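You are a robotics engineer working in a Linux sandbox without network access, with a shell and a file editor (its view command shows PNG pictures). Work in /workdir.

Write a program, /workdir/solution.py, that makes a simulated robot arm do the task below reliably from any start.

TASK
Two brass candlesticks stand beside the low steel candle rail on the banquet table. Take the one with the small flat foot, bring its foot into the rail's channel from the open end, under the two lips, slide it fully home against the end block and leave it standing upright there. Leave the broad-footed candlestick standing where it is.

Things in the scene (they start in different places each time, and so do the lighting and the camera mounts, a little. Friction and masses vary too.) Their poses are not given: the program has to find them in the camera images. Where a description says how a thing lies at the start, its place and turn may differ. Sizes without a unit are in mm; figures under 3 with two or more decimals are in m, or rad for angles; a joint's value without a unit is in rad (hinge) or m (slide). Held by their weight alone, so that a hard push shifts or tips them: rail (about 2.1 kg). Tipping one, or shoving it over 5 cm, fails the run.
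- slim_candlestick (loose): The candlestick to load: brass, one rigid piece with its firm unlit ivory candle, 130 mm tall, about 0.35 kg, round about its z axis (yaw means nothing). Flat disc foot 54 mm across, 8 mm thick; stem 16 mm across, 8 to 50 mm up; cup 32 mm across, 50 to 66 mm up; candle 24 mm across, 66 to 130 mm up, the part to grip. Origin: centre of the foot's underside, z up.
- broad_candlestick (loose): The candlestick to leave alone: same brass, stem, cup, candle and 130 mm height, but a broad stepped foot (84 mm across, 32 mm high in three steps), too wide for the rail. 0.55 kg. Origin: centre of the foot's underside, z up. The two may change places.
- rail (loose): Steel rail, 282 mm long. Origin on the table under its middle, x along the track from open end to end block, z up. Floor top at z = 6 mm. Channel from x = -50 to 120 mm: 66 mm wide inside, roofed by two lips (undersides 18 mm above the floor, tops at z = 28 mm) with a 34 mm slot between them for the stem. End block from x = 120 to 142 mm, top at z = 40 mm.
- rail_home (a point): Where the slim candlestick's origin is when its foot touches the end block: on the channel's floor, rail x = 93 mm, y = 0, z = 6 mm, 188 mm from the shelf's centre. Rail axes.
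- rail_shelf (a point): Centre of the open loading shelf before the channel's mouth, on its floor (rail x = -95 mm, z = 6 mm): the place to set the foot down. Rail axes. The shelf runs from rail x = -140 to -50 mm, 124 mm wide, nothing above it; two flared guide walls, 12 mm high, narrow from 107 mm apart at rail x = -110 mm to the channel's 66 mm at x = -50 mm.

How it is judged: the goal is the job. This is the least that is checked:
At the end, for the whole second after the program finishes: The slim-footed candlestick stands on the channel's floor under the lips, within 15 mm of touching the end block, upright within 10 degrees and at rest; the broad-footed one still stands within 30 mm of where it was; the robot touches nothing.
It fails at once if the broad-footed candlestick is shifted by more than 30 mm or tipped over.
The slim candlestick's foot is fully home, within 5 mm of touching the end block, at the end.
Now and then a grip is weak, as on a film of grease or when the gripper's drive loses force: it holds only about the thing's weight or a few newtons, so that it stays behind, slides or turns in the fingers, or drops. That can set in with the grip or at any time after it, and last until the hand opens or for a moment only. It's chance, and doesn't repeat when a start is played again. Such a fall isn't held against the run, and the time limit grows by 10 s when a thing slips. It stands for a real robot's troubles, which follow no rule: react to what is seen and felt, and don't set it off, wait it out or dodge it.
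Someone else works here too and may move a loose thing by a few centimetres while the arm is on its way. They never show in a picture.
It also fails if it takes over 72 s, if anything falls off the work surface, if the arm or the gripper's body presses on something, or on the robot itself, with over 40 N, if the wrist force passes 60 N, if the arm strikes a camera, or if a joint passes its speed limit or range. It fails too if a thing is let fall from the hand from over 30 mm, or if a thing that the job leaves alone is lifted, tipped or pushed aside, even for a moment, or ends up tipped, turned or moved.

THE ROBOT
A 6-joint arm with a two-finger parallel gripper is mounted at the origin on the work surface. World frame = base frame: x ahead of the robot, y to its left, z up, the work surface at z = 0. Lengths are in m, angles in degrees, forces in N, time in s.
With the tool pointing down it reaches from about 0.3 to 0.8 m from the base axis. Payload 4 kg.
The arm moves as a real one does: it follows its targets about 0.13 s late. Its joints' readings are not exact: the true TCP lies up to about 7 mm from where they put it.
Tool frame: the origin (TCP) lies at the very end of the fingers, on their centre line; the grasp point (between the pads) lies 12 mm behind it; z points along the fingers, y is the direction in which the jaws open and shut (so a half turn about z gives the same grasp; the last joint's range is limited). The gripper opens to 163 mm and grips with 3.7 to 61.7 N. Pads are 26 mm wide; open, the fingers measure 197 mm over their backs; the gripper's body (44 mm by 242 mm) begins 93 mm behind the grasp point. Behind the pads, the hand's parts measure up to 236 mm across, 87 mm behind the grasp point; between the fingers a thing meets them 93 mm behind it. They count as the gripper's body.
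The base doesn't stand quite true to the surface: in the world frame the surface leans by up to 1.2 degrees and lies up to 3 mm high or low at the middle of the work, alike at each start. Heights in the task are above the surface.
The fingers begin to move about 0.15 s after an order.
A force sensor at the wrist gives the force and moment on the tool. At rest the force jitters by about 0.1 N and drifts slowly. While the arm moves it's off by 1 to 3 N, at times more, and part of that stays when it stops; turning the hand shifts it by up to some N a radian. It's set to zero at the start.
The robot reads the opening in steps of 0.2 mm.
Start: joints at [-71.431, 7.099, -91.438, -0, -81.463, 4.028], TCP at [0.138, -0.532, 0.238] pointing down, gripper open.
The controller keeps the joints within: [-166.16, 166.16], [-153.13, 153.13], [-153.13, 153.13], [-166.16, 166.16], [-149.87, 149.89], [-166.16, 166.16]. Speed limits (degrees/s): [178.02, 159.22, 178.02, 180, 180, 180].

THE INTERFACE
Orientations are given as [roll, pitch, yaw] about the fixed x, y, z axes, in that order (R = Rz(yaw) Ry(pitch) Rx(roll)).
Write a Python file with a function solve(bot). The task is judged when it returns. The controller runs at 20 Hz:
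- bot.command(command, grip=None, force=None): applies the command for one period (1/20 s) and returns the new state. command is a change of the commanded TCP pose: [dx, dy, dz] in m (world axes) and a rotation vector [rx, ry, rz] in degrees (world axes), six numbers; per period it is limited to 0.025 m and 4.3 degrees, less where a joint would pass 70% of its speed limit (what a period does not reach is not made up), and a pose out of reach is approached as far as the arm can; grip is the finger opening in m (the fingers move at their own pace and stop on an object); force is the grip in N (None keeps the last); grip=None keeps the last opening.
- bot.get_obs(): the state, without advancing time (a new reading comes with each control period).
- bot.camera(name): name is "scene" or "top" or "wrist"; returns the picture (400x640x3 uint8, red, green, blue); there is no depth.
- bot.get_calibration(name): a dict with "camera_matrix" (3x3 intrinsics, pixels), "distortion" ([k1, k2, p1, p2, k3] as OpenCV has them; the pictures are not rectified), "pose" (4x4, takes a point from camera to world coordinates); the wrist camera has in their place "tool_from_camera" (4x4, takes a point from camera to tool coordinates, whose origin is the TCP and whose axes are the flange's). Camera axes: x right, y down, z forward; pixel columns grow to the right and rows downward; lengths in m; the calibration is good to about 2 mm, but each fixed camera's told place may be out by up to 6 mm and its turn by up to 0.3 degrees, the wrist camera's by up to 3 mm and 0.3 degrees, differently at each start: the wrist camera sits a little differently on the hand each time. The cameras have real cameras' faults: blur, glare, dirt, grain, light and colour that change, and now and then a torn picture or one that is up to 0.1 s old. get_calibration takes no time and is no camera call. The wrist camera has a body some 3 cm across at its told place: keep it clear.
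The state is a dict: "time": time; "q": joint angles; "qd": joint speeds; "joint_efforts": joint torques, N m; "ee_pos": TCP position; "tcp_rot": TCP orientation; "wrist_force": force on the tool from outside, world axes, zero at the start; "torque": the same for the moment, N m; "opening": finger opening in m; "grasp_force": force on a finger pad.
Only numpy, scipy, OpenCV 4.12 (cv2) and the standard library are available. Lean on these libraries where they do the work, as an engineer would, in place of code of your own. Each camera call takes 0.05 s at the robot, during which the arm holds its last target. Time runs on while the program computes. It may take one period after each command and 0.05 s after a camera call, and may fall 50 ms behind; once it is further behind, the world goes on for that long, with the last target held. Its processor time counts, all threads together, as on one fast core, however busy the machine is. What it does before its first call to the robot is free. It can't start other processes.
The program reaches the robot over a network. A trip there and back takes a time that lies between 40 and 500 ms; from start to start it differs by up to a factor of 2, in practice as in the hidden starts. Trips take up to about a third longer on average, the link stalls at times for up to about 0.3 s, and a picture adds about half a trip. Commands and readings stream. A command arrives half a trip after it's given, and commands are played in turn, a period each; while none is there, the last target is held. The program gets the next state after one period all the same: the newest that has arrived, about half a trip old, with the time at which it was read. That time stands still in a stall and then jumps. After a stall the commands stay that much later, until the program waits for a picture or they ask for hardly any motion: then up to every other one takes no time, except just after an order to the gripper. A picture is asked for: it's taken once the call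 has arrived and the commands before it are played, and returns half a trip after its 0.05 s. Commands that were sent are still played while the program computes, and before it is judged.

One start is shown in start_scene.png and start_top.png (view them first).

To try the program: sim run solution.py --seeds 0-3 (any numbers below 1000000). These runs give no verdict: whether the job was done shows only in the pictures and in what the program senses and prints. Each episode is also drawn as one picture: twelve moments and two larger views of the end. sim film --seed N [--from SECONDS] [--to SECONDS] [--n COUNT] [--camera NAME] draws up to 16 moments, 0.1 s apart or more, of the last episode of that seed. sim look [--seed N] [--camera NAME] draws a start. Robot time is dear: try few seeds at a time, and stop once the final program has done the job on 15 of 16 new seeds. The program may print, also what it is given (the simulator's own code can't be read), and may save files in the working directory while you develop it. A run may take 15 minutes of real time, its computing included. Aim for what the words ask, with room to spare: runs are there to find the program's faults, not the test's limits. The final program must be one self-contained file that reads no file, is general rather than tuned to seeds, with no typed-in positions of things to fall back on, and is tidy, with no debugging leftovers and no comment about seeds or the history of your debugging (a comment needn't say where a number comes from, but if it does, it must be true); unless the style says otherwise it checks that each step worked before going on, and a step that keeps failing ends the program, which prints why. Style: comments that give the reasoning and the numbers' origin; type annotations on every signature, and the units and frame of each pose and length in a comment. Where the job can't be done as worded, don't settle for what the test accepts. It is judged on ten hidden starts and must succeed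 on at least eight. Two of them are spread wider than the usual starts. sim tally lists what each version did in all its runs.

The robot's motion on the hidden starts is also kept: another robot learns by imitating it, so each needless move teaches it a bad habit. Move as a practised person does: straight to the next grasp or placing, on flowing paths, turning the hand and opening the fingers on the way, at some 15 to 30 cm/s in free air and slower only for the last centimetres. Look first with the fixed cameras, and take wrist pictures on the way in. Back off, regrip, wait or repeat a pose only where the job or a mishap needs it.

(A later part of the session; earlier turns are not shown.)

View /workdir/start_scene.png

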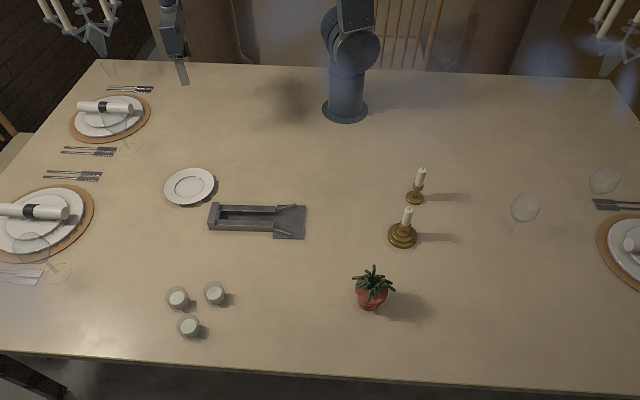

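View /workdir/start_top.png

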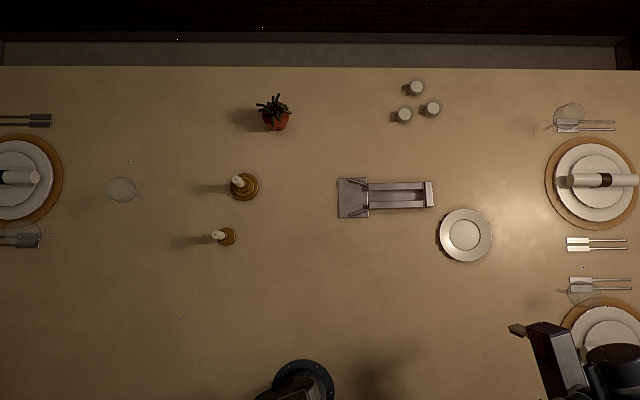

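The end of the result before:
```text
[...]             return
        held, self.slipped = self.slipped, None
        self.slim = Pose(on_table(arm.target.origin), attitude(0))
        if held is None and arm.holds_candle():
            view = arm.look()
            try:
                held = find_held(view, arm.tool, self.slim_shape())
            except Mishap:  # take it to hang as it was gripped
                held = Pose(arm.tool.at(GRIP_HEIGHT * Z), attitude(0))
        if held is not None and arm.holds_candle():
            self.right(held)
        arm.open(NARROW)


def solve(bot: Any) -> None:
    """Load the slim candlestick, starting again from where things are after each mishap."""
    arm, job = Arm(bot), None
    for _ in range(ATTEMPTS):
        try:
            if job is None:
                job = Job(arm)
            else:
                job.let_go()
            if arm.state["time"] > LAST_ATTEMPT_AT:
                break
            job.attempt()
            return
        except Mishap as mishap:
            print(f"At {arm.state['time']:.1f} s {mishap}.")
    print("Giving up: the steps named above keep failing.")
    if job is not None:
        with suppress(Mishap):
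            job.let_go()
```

```bash
cd /workdir; sim run solution.py --seeds 100-107
```

```text
seed 100: ran (16.05 s, 0.84 s of it while the program computed)
  peaks (forces smoothed over 0.04 s; joint_speed as a share of its limit): {'wrist_N': 10.32, 'joint_speed': 0.31}
  printed:
    Done: the slim candlestick stands 0.3 mm from the end block.
seed 101: ran (18.52 s, 0.82 s of it while the program computed)
  peaks (forces smoothed over 0.04 s; joint_speed as a share of its limit): {'wrist_N': 13.74, 'joint_speed': 0.26}
  printed:
    Done: the slim candlestick stands 0.6 mm from the end block.
seed 102: ran (17.98 s, 0.85 s of it while the program computed)
  peaks (forces smoothed over 0.04 s; joint_speed as a share of its limit): {'wrist_N': 10.87, 'joint_speed': 0.25}; upsets: ['slim_candlestick was moved 26 mm at 4.7 s']
  printed:
    Done: the slim candlestick stands 3.2 mm from the end block.
seed 103: ran (21.47 s, 0.91 s of it while the program computed)
  peaks (forces smoothed over 0.04 s; joint_speed as a share of its limit): {'wrist_N': 10.34, 'joint_speed': 0.22}; upsets: ['slim_candlestick was moved 18 mm at 4.0 s']
  printed:
    At 9.0 s the candlestick slipped in the fingers.
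    Done: the slim candlestick stands 0.3 mm from the end block.
seed 104: ran (18.56 s, 0.82 s of it while the program computed)
  peaks (forces smoothed over 0.04 s; joint_speed as a share of its limit): {'wrist_N': 12.14, 'joint_speed': 0.3}
  printed:
    Done: the slim candlestick stands 1.0 mm from the end block.
seed 105: ran (17.26 s, 0.86 s of it while the program computed)
  peaks (forces smoothed over 0.04 s; joint_speed as a share of its limit): {'wrist_N': 10.96, 'joint_speed': 0.25}; upsets: ['slim_candlestick was moved 29 mm at 4.7 s']
  printed:
    Done: the slim candlestick stands 1.2 mm from the end block.
seed 106: ran (17.94 s, 0.95 s of it while the program computed)
  peaks (forces smoothed over 0.04 s; joint_speed as a share of its limit): {'wrist_N': 9.25, 'joint_speed': 0.28}
  printed:
    Done: the slim candlestick stands 0.0 mm from the end block.
seed 107: ran (17.95 s, 0.86 s of it while the program computed)
  peaks (forces smoothed over 0.04 s; joint_speed as a share of its limit): {'wrist_N': 13.27, 'joint_speed': 0.25}
  printed:
    Done: the slim candlestick stands 0.9 mm from the end block.
seed 100 drawn, picture: /workdir/pics/film_56_100.png
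seed 101 drawn, picture: /workdir/pics/film_56_101.png
seed 102 drawn, picture: /workdir/pics/film_56_102.png
seed 103 drawn, picture: /workdir/pics/film_56_103.png
seed 104 drawn, picture: /workdir/pics/film_56_104.png
seed 105 drawn, picture: /workdir/pics/film_56_105.png
seed 106 drawn, picture: /workdir/pics/film_56_106.png
seed 107 drawn, picture: /workdir/pics/film_56_107.png
8 run
```

```bash
cd /workdir; sim film --seed 103 --from 6.5 --to 11 --n 16 --camera wrist
```

View /workdir/pics/film_56_102.png

```text
picture: /workdir/pics/part_2_103.png
```

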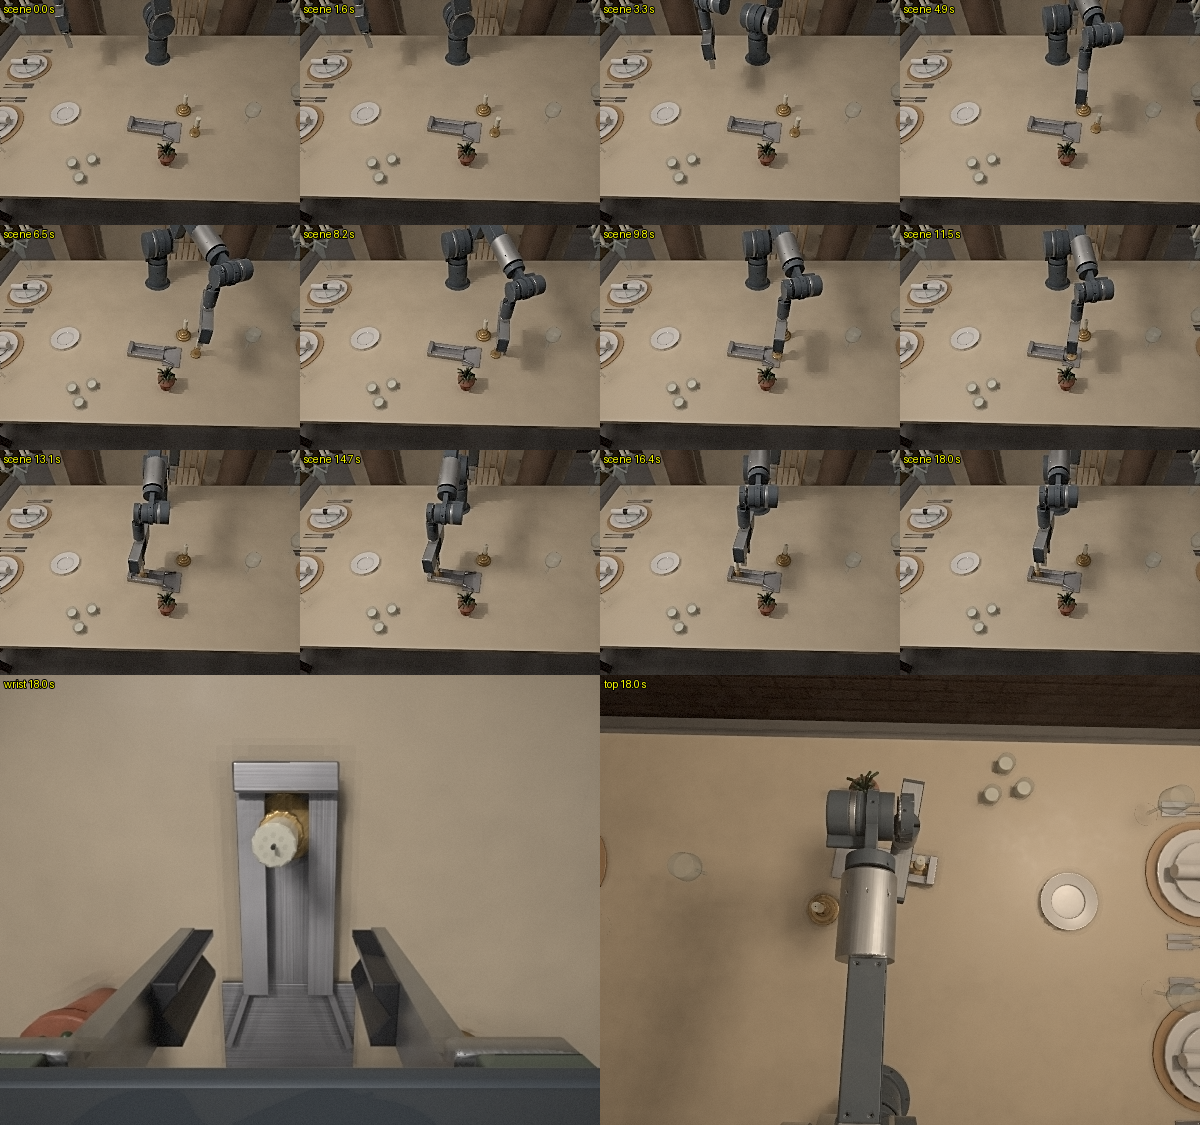

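View /workdir/pics/part_2_103.png

```bash
cd /workdir; python3 -c "
import cv2,numpy as np
c=[cv2.resize(cv2.imread(f'pics/film_56_{s}.png')[750:880,220:350],None,fx=3.6,fy=3.6,interpolation=cv2.INTER_CUBIC) for s in range(100,108)]
c=[(255*(i/255.)**.7).astype(np.uint8) for i in c]
cv2.imwrite('m.png',np.vstack([np.hstack(c[:4]),np.hstack(c[4:])]))"
```

View /workdir/m.png

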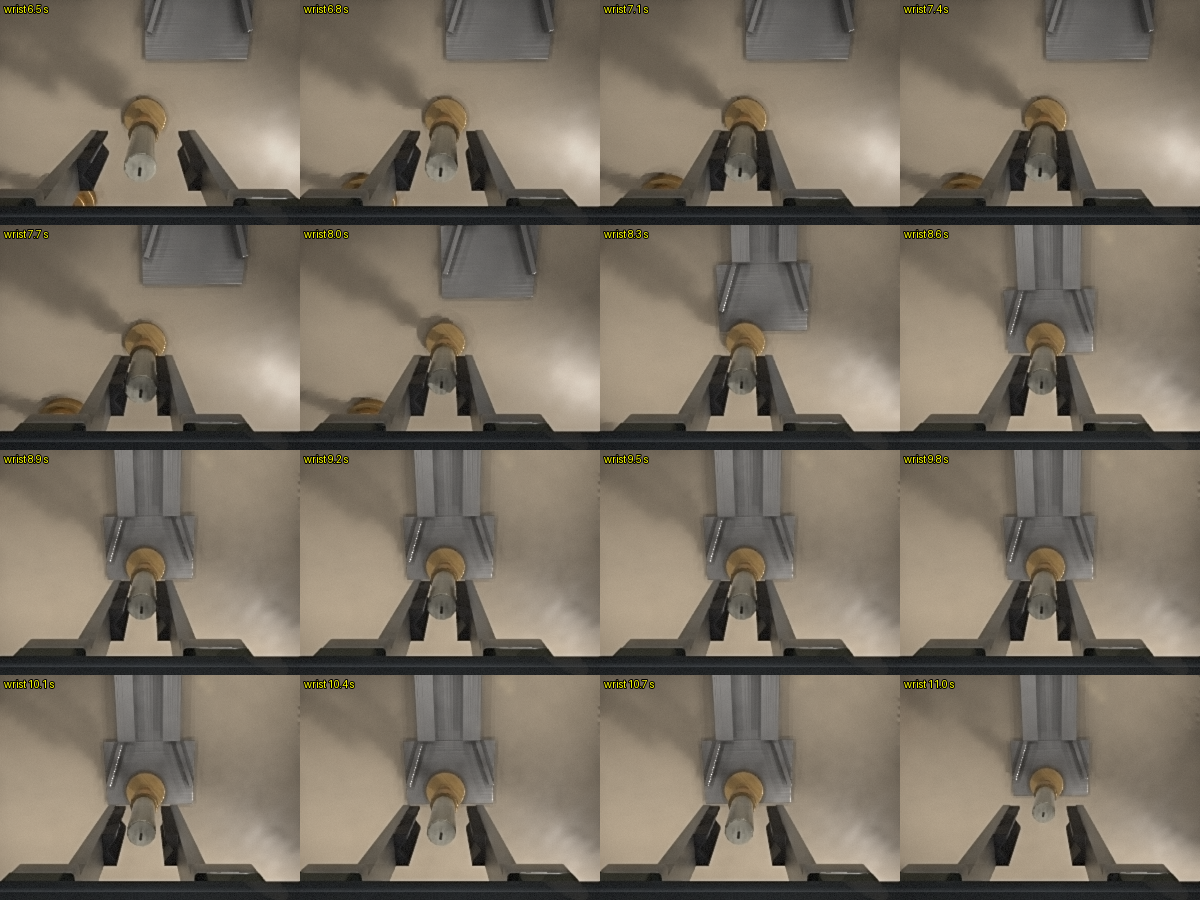

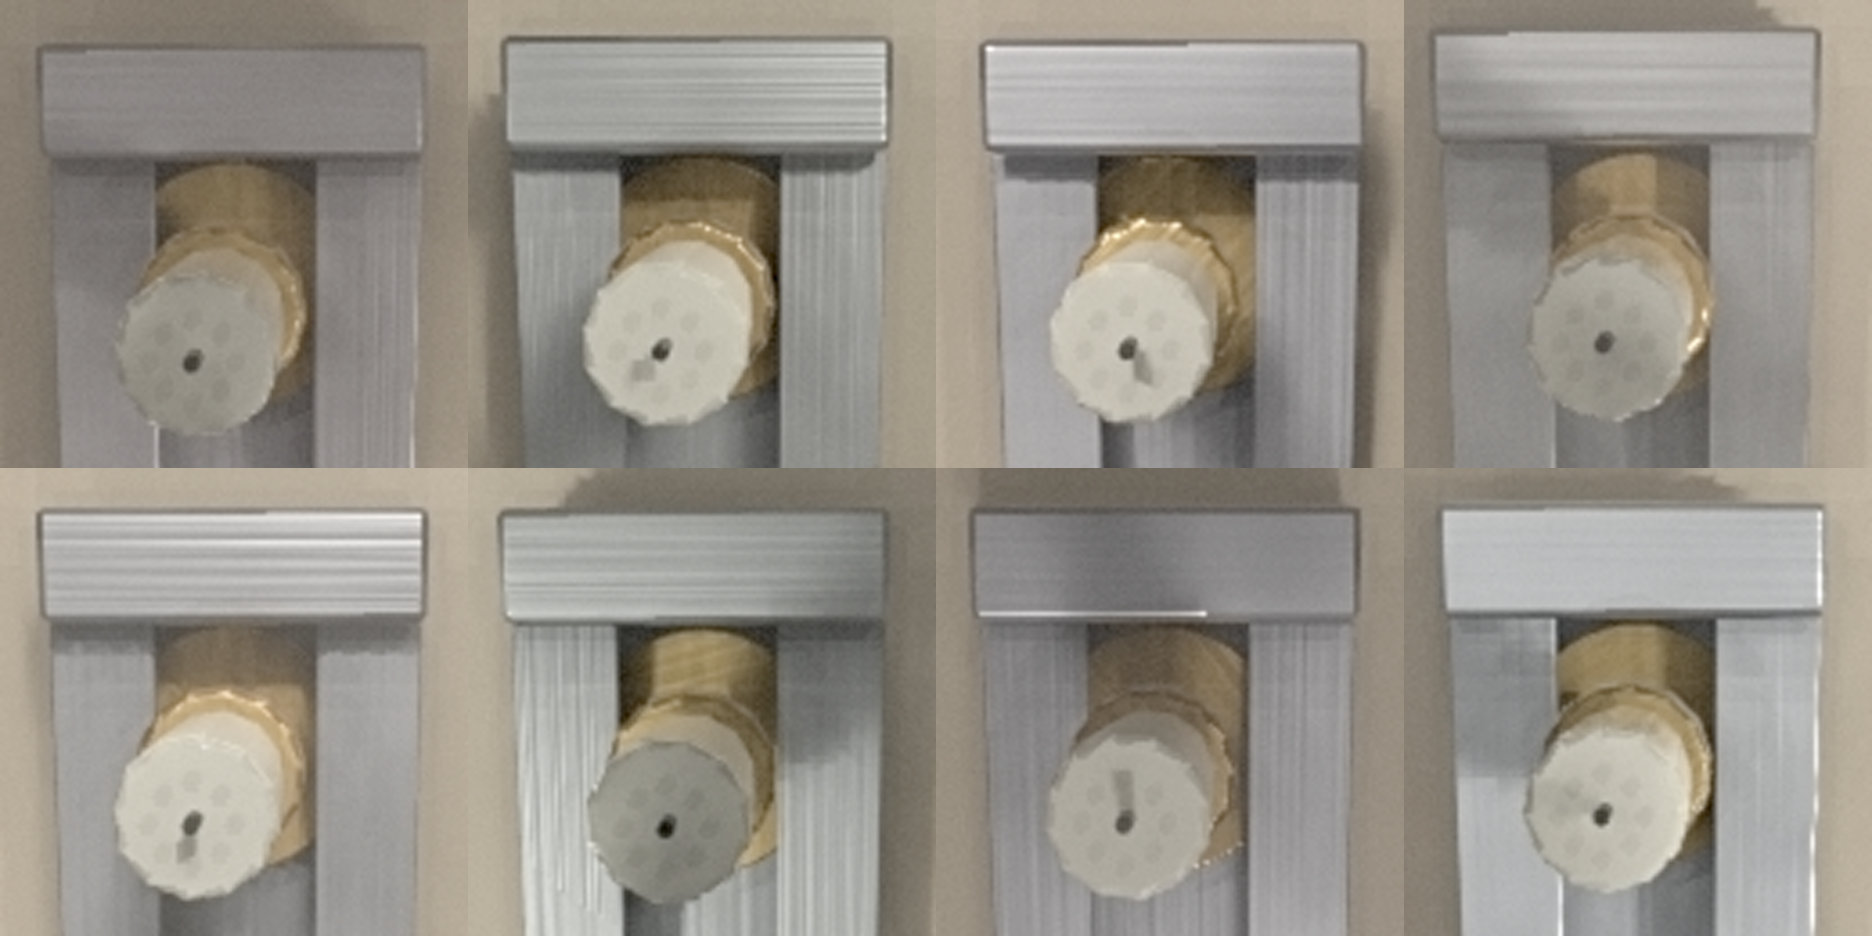

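```bash
cd /workdir; sim run solution.py --seeds 108-115; python3 -c "
import cv2,numpy as np,glob
F=[cv2.imread(glob.glob(f'pics/film_*_{s}.png')[0]) for s in range(108,116)]
c=[cv2.resize(f[750:880,220:350],None,fx=3.6,fy=3.6,interpolation=cv2.INTER_CUBIC) for f in F]
c=[(255*(i/255.)**.7).astype(np.uint8) for i in c]
cv2.imwrite('m.png',np.vstack([np.hstack(c[:4]),np.hstack(c[4:])]))
F=[cv2.imread(glob.glob(f'pics/film_*_{s}.png')[0]) for s in range(100,116)]
c=[cv2.resize(np.hstack([f[70:180,100:240],f[520:630,1000:1140]]),None,fx=1.7,fy=1.7,interpolation=cv2.INTER_CUBIC) for f in F]
cv2.imwrite('m2.png',np.vstack([np.hstack(c[i:i+4]) for i in range(0,16,4)]))"; sim tally | tail -8
```

View /workdir/m.png

View /workdir/m2.png

```text
seed 108: ran (16.94 s, 0.9 s of it while the program computed)
  peaks (forces smoothed over 0.04 s; joint_speed as a share of its limit): {'wrist_N': 10.19, 'joint_speed': 0.25}; upsets: ['slim_candlestick was moved 27 mm at 4.3 s']
  printed:
    Done: the slim candlestick stands 1.3 mm from the end block.
seed 109: ran (17.14 s, 0.97 s of it while the program computed)
  peaks (forces smoothed over 0.04 s; joint_speed as a share of its limit): {'wrist_N': 18.67, 'joint_speed': 0.29}
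  printed:
    Done: the slim candlestick stands 1.2 mm from the end block.
seed 110: ran (25.68 s, 1.29 s of it while the program computed)
  peaks (forces smoothed over 0.04 s; joint_speed as a share of its limit): {'wrist_N': 11.27, 'joint_speed': 0.28}
  printed:
    At 11.2 s the candlestick slipped in the fingers.
    Done: the slim candlestick stands 3.0 mm from the end block.
seed 111: ran (16.77 s, 0.96 s of it while the program computed)
  peaks (forces smoothed over 0.04 s; joint_speed as a share of its limit): {'wrist_N': 12.53, 'joint_speed': 0.23}
  printed:
    Done: the slim candlestick stands 1.7 mm from the end block.
seed 112: ran (16.89 s, 0.92 s of it while the program computed)
  peaks (forces smoothed over 0.04 s; joint_speed as a share of its limit): {'wrist_N': 10.1, 'joint_speed': 0.33}
  printed:
    Done: the slim candlestick stands 0.0 mm from the end block.
seed 113: ran (17.87 s, 0.96 s of it while the program computed)
  peaks (forces smoothed over 0.04 s; joint_speed as a share of its limit): {'wrist_N': 10.41, 'joint_speed': 0.24}
  printed:
    Done: the slim candlestick stands 1.9 mm from the end block.
seed 114: ran (17.78 s, 0.83 s of it while the program computed)
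  peaks (forces smoothed over 0.04 s; joint_speed as a share of its limit): {'wrist_N': 10.34, 'joint_speed': 0.32}
  printed:
    Done: the slim candlestick stands 1.0 mm from the end block.
seed 115: ran (18.19 s, 0.82 s of it while the program computed)
  peaks (forces smoothed over 0.04 s; joint_speed as a share of its limit): {'wrist_N': 12.35, 'joint_speed': 0.21}
  printed:
    Done: the slim candlestick stands 1.3 mm from the end block.
seed 108 drawn, picture: /workdir/pics/film_64_108.png
seed 109 drawn, picture: /workdir/pics/film_64_109.png
seed 110 drawn, picture: /workdir/pics/film_64_110.png
seed 111 drawn, picture: /workdir/pics/film_64_111.png
seed 112 drawn, picture: /workdir/pics/film_64_112.png
seed 113 drawn, picture: /workdir/pics/film_64_113.png
seed 114 drawn, picture: /workdir/pics/film_64_114.png
seed 115 drawn, picture: /workdir/pics/film_64_115.png
8 run
version 9, dev.py: 1 runs, on seeds 18; peak wrist force 19 N, highest fall 7 mm, largest shift of a thing to be left alone 0 mm
version 10, dev.py: 1 runs, on seeds 19; peak wrist force 10 N, highest fall 0 mm, largest shift of a thing to be left alone 0 mm
version 11, dev.py: 1 runs, on seeds 16; peak wrist force 32 N, highest fall 25 mm, largest shift of a thing to be left alone 0 mm
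version 12, dev.py: 1 runs, on seeds 18; peak wrist force 9 N, highest fall 7 mm, largest shift of a thing to be left alone 0 mm
version 13, dev.py: 1 runs, on seeds 19; peak wrist force 11 N, highest fall 6 mm, largest shift of a thing to be left alone 0 mm
version 14, dev.py: 1 runs, on seeds 18; peak wrist force 11 N, highest fall 7 mm, largest shift of a thing to be left alone 0 mm
version 15, dev.py: 3 runs, on seeds 20-22; peak wrist force 12 N, highest fall 10 mm, largest shift of a thing to be left alone 0 mm
version 16, solution.py as it stands: 16 runs, on seeds 100-115; peak wrist force 19 N, highest fall 0 mm, largest shift of a thing to be left alone 0 mm
```

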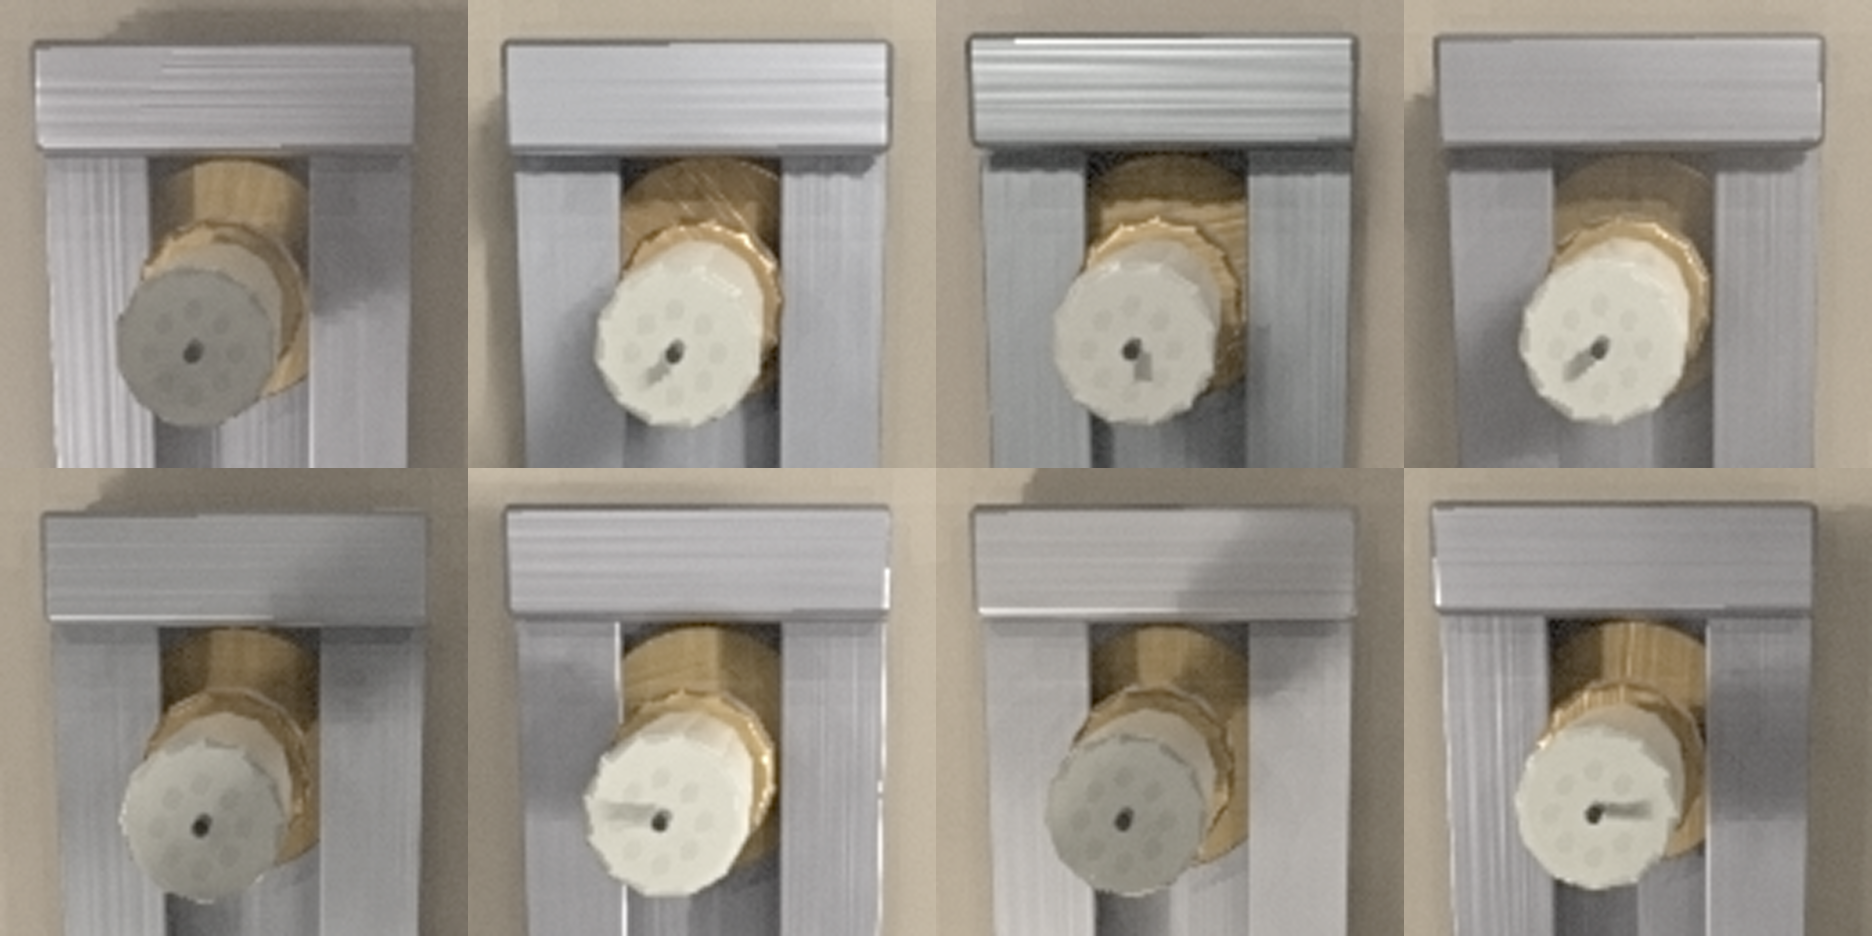

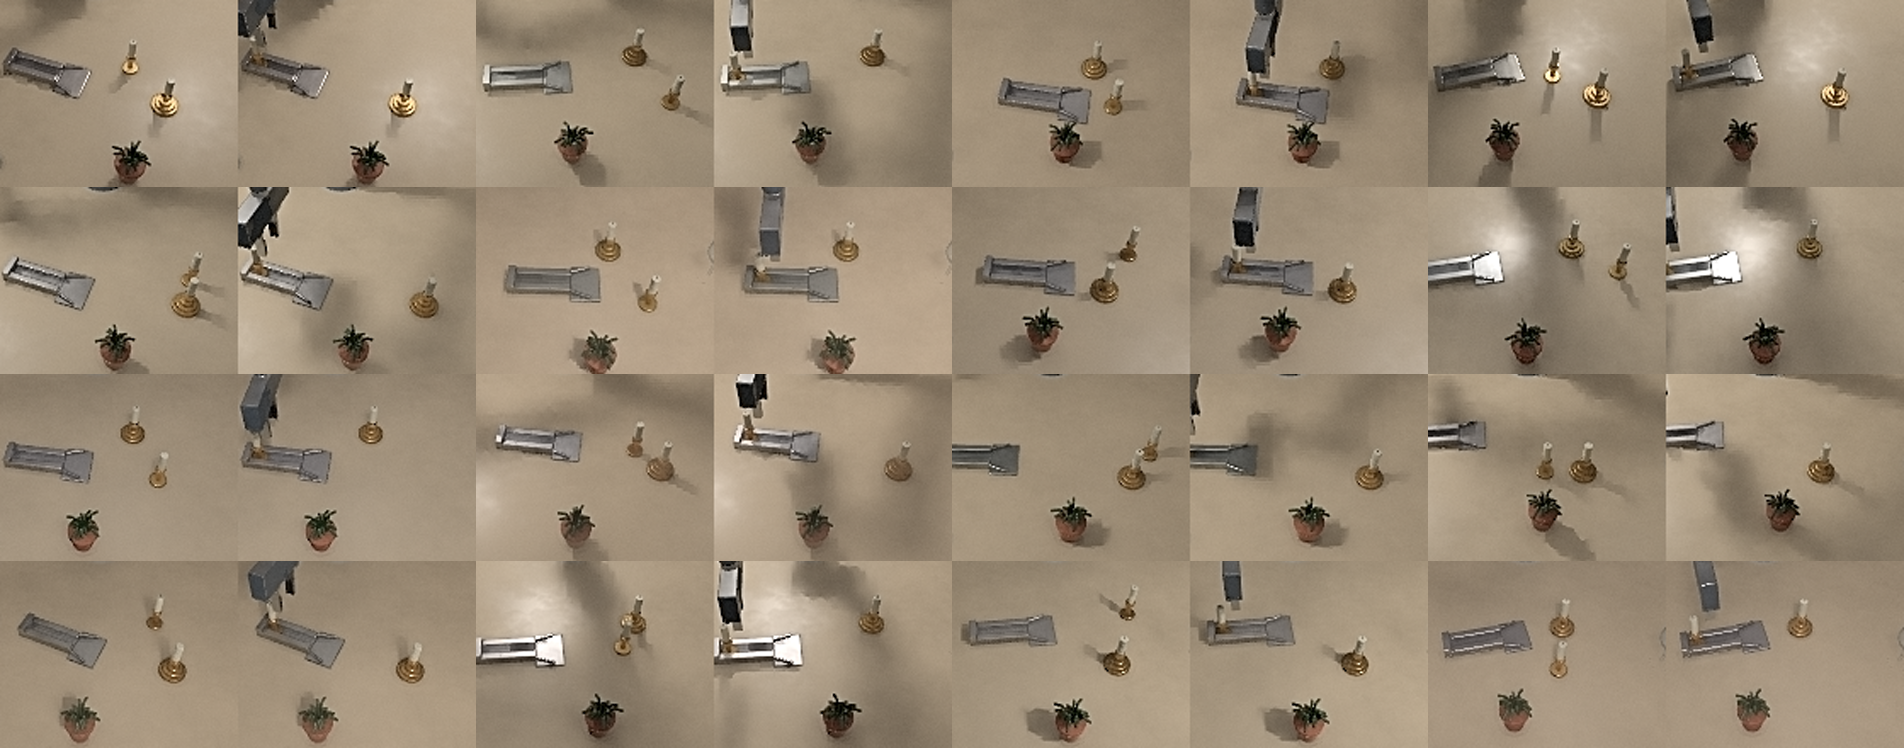

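```bash
cd /workdir; grep -nE "DBG|seed|pickle|open\('|/workdir" solution.py; grep -n "print(" solution.py; python3 - <<'E'
import ast
t=ast.parse(open('solution.py').read())
print([f.name for f in ast.walk(t) if isinstance(f,ast.FunctionDef) and (f.returns is None or any(a.annotation is None and a.arg!='self' for a in f.args.args))])
E
```

```text
861:        print(f"Done: the slim candlestick stands {max(gap, 0) / MM:.1f} mm from the end block.")
948:            print(f"At {arm.state['time']:.1f} s {mishap}.")
949:    print("Giving up: the steps named above keep failing.")
[]
```

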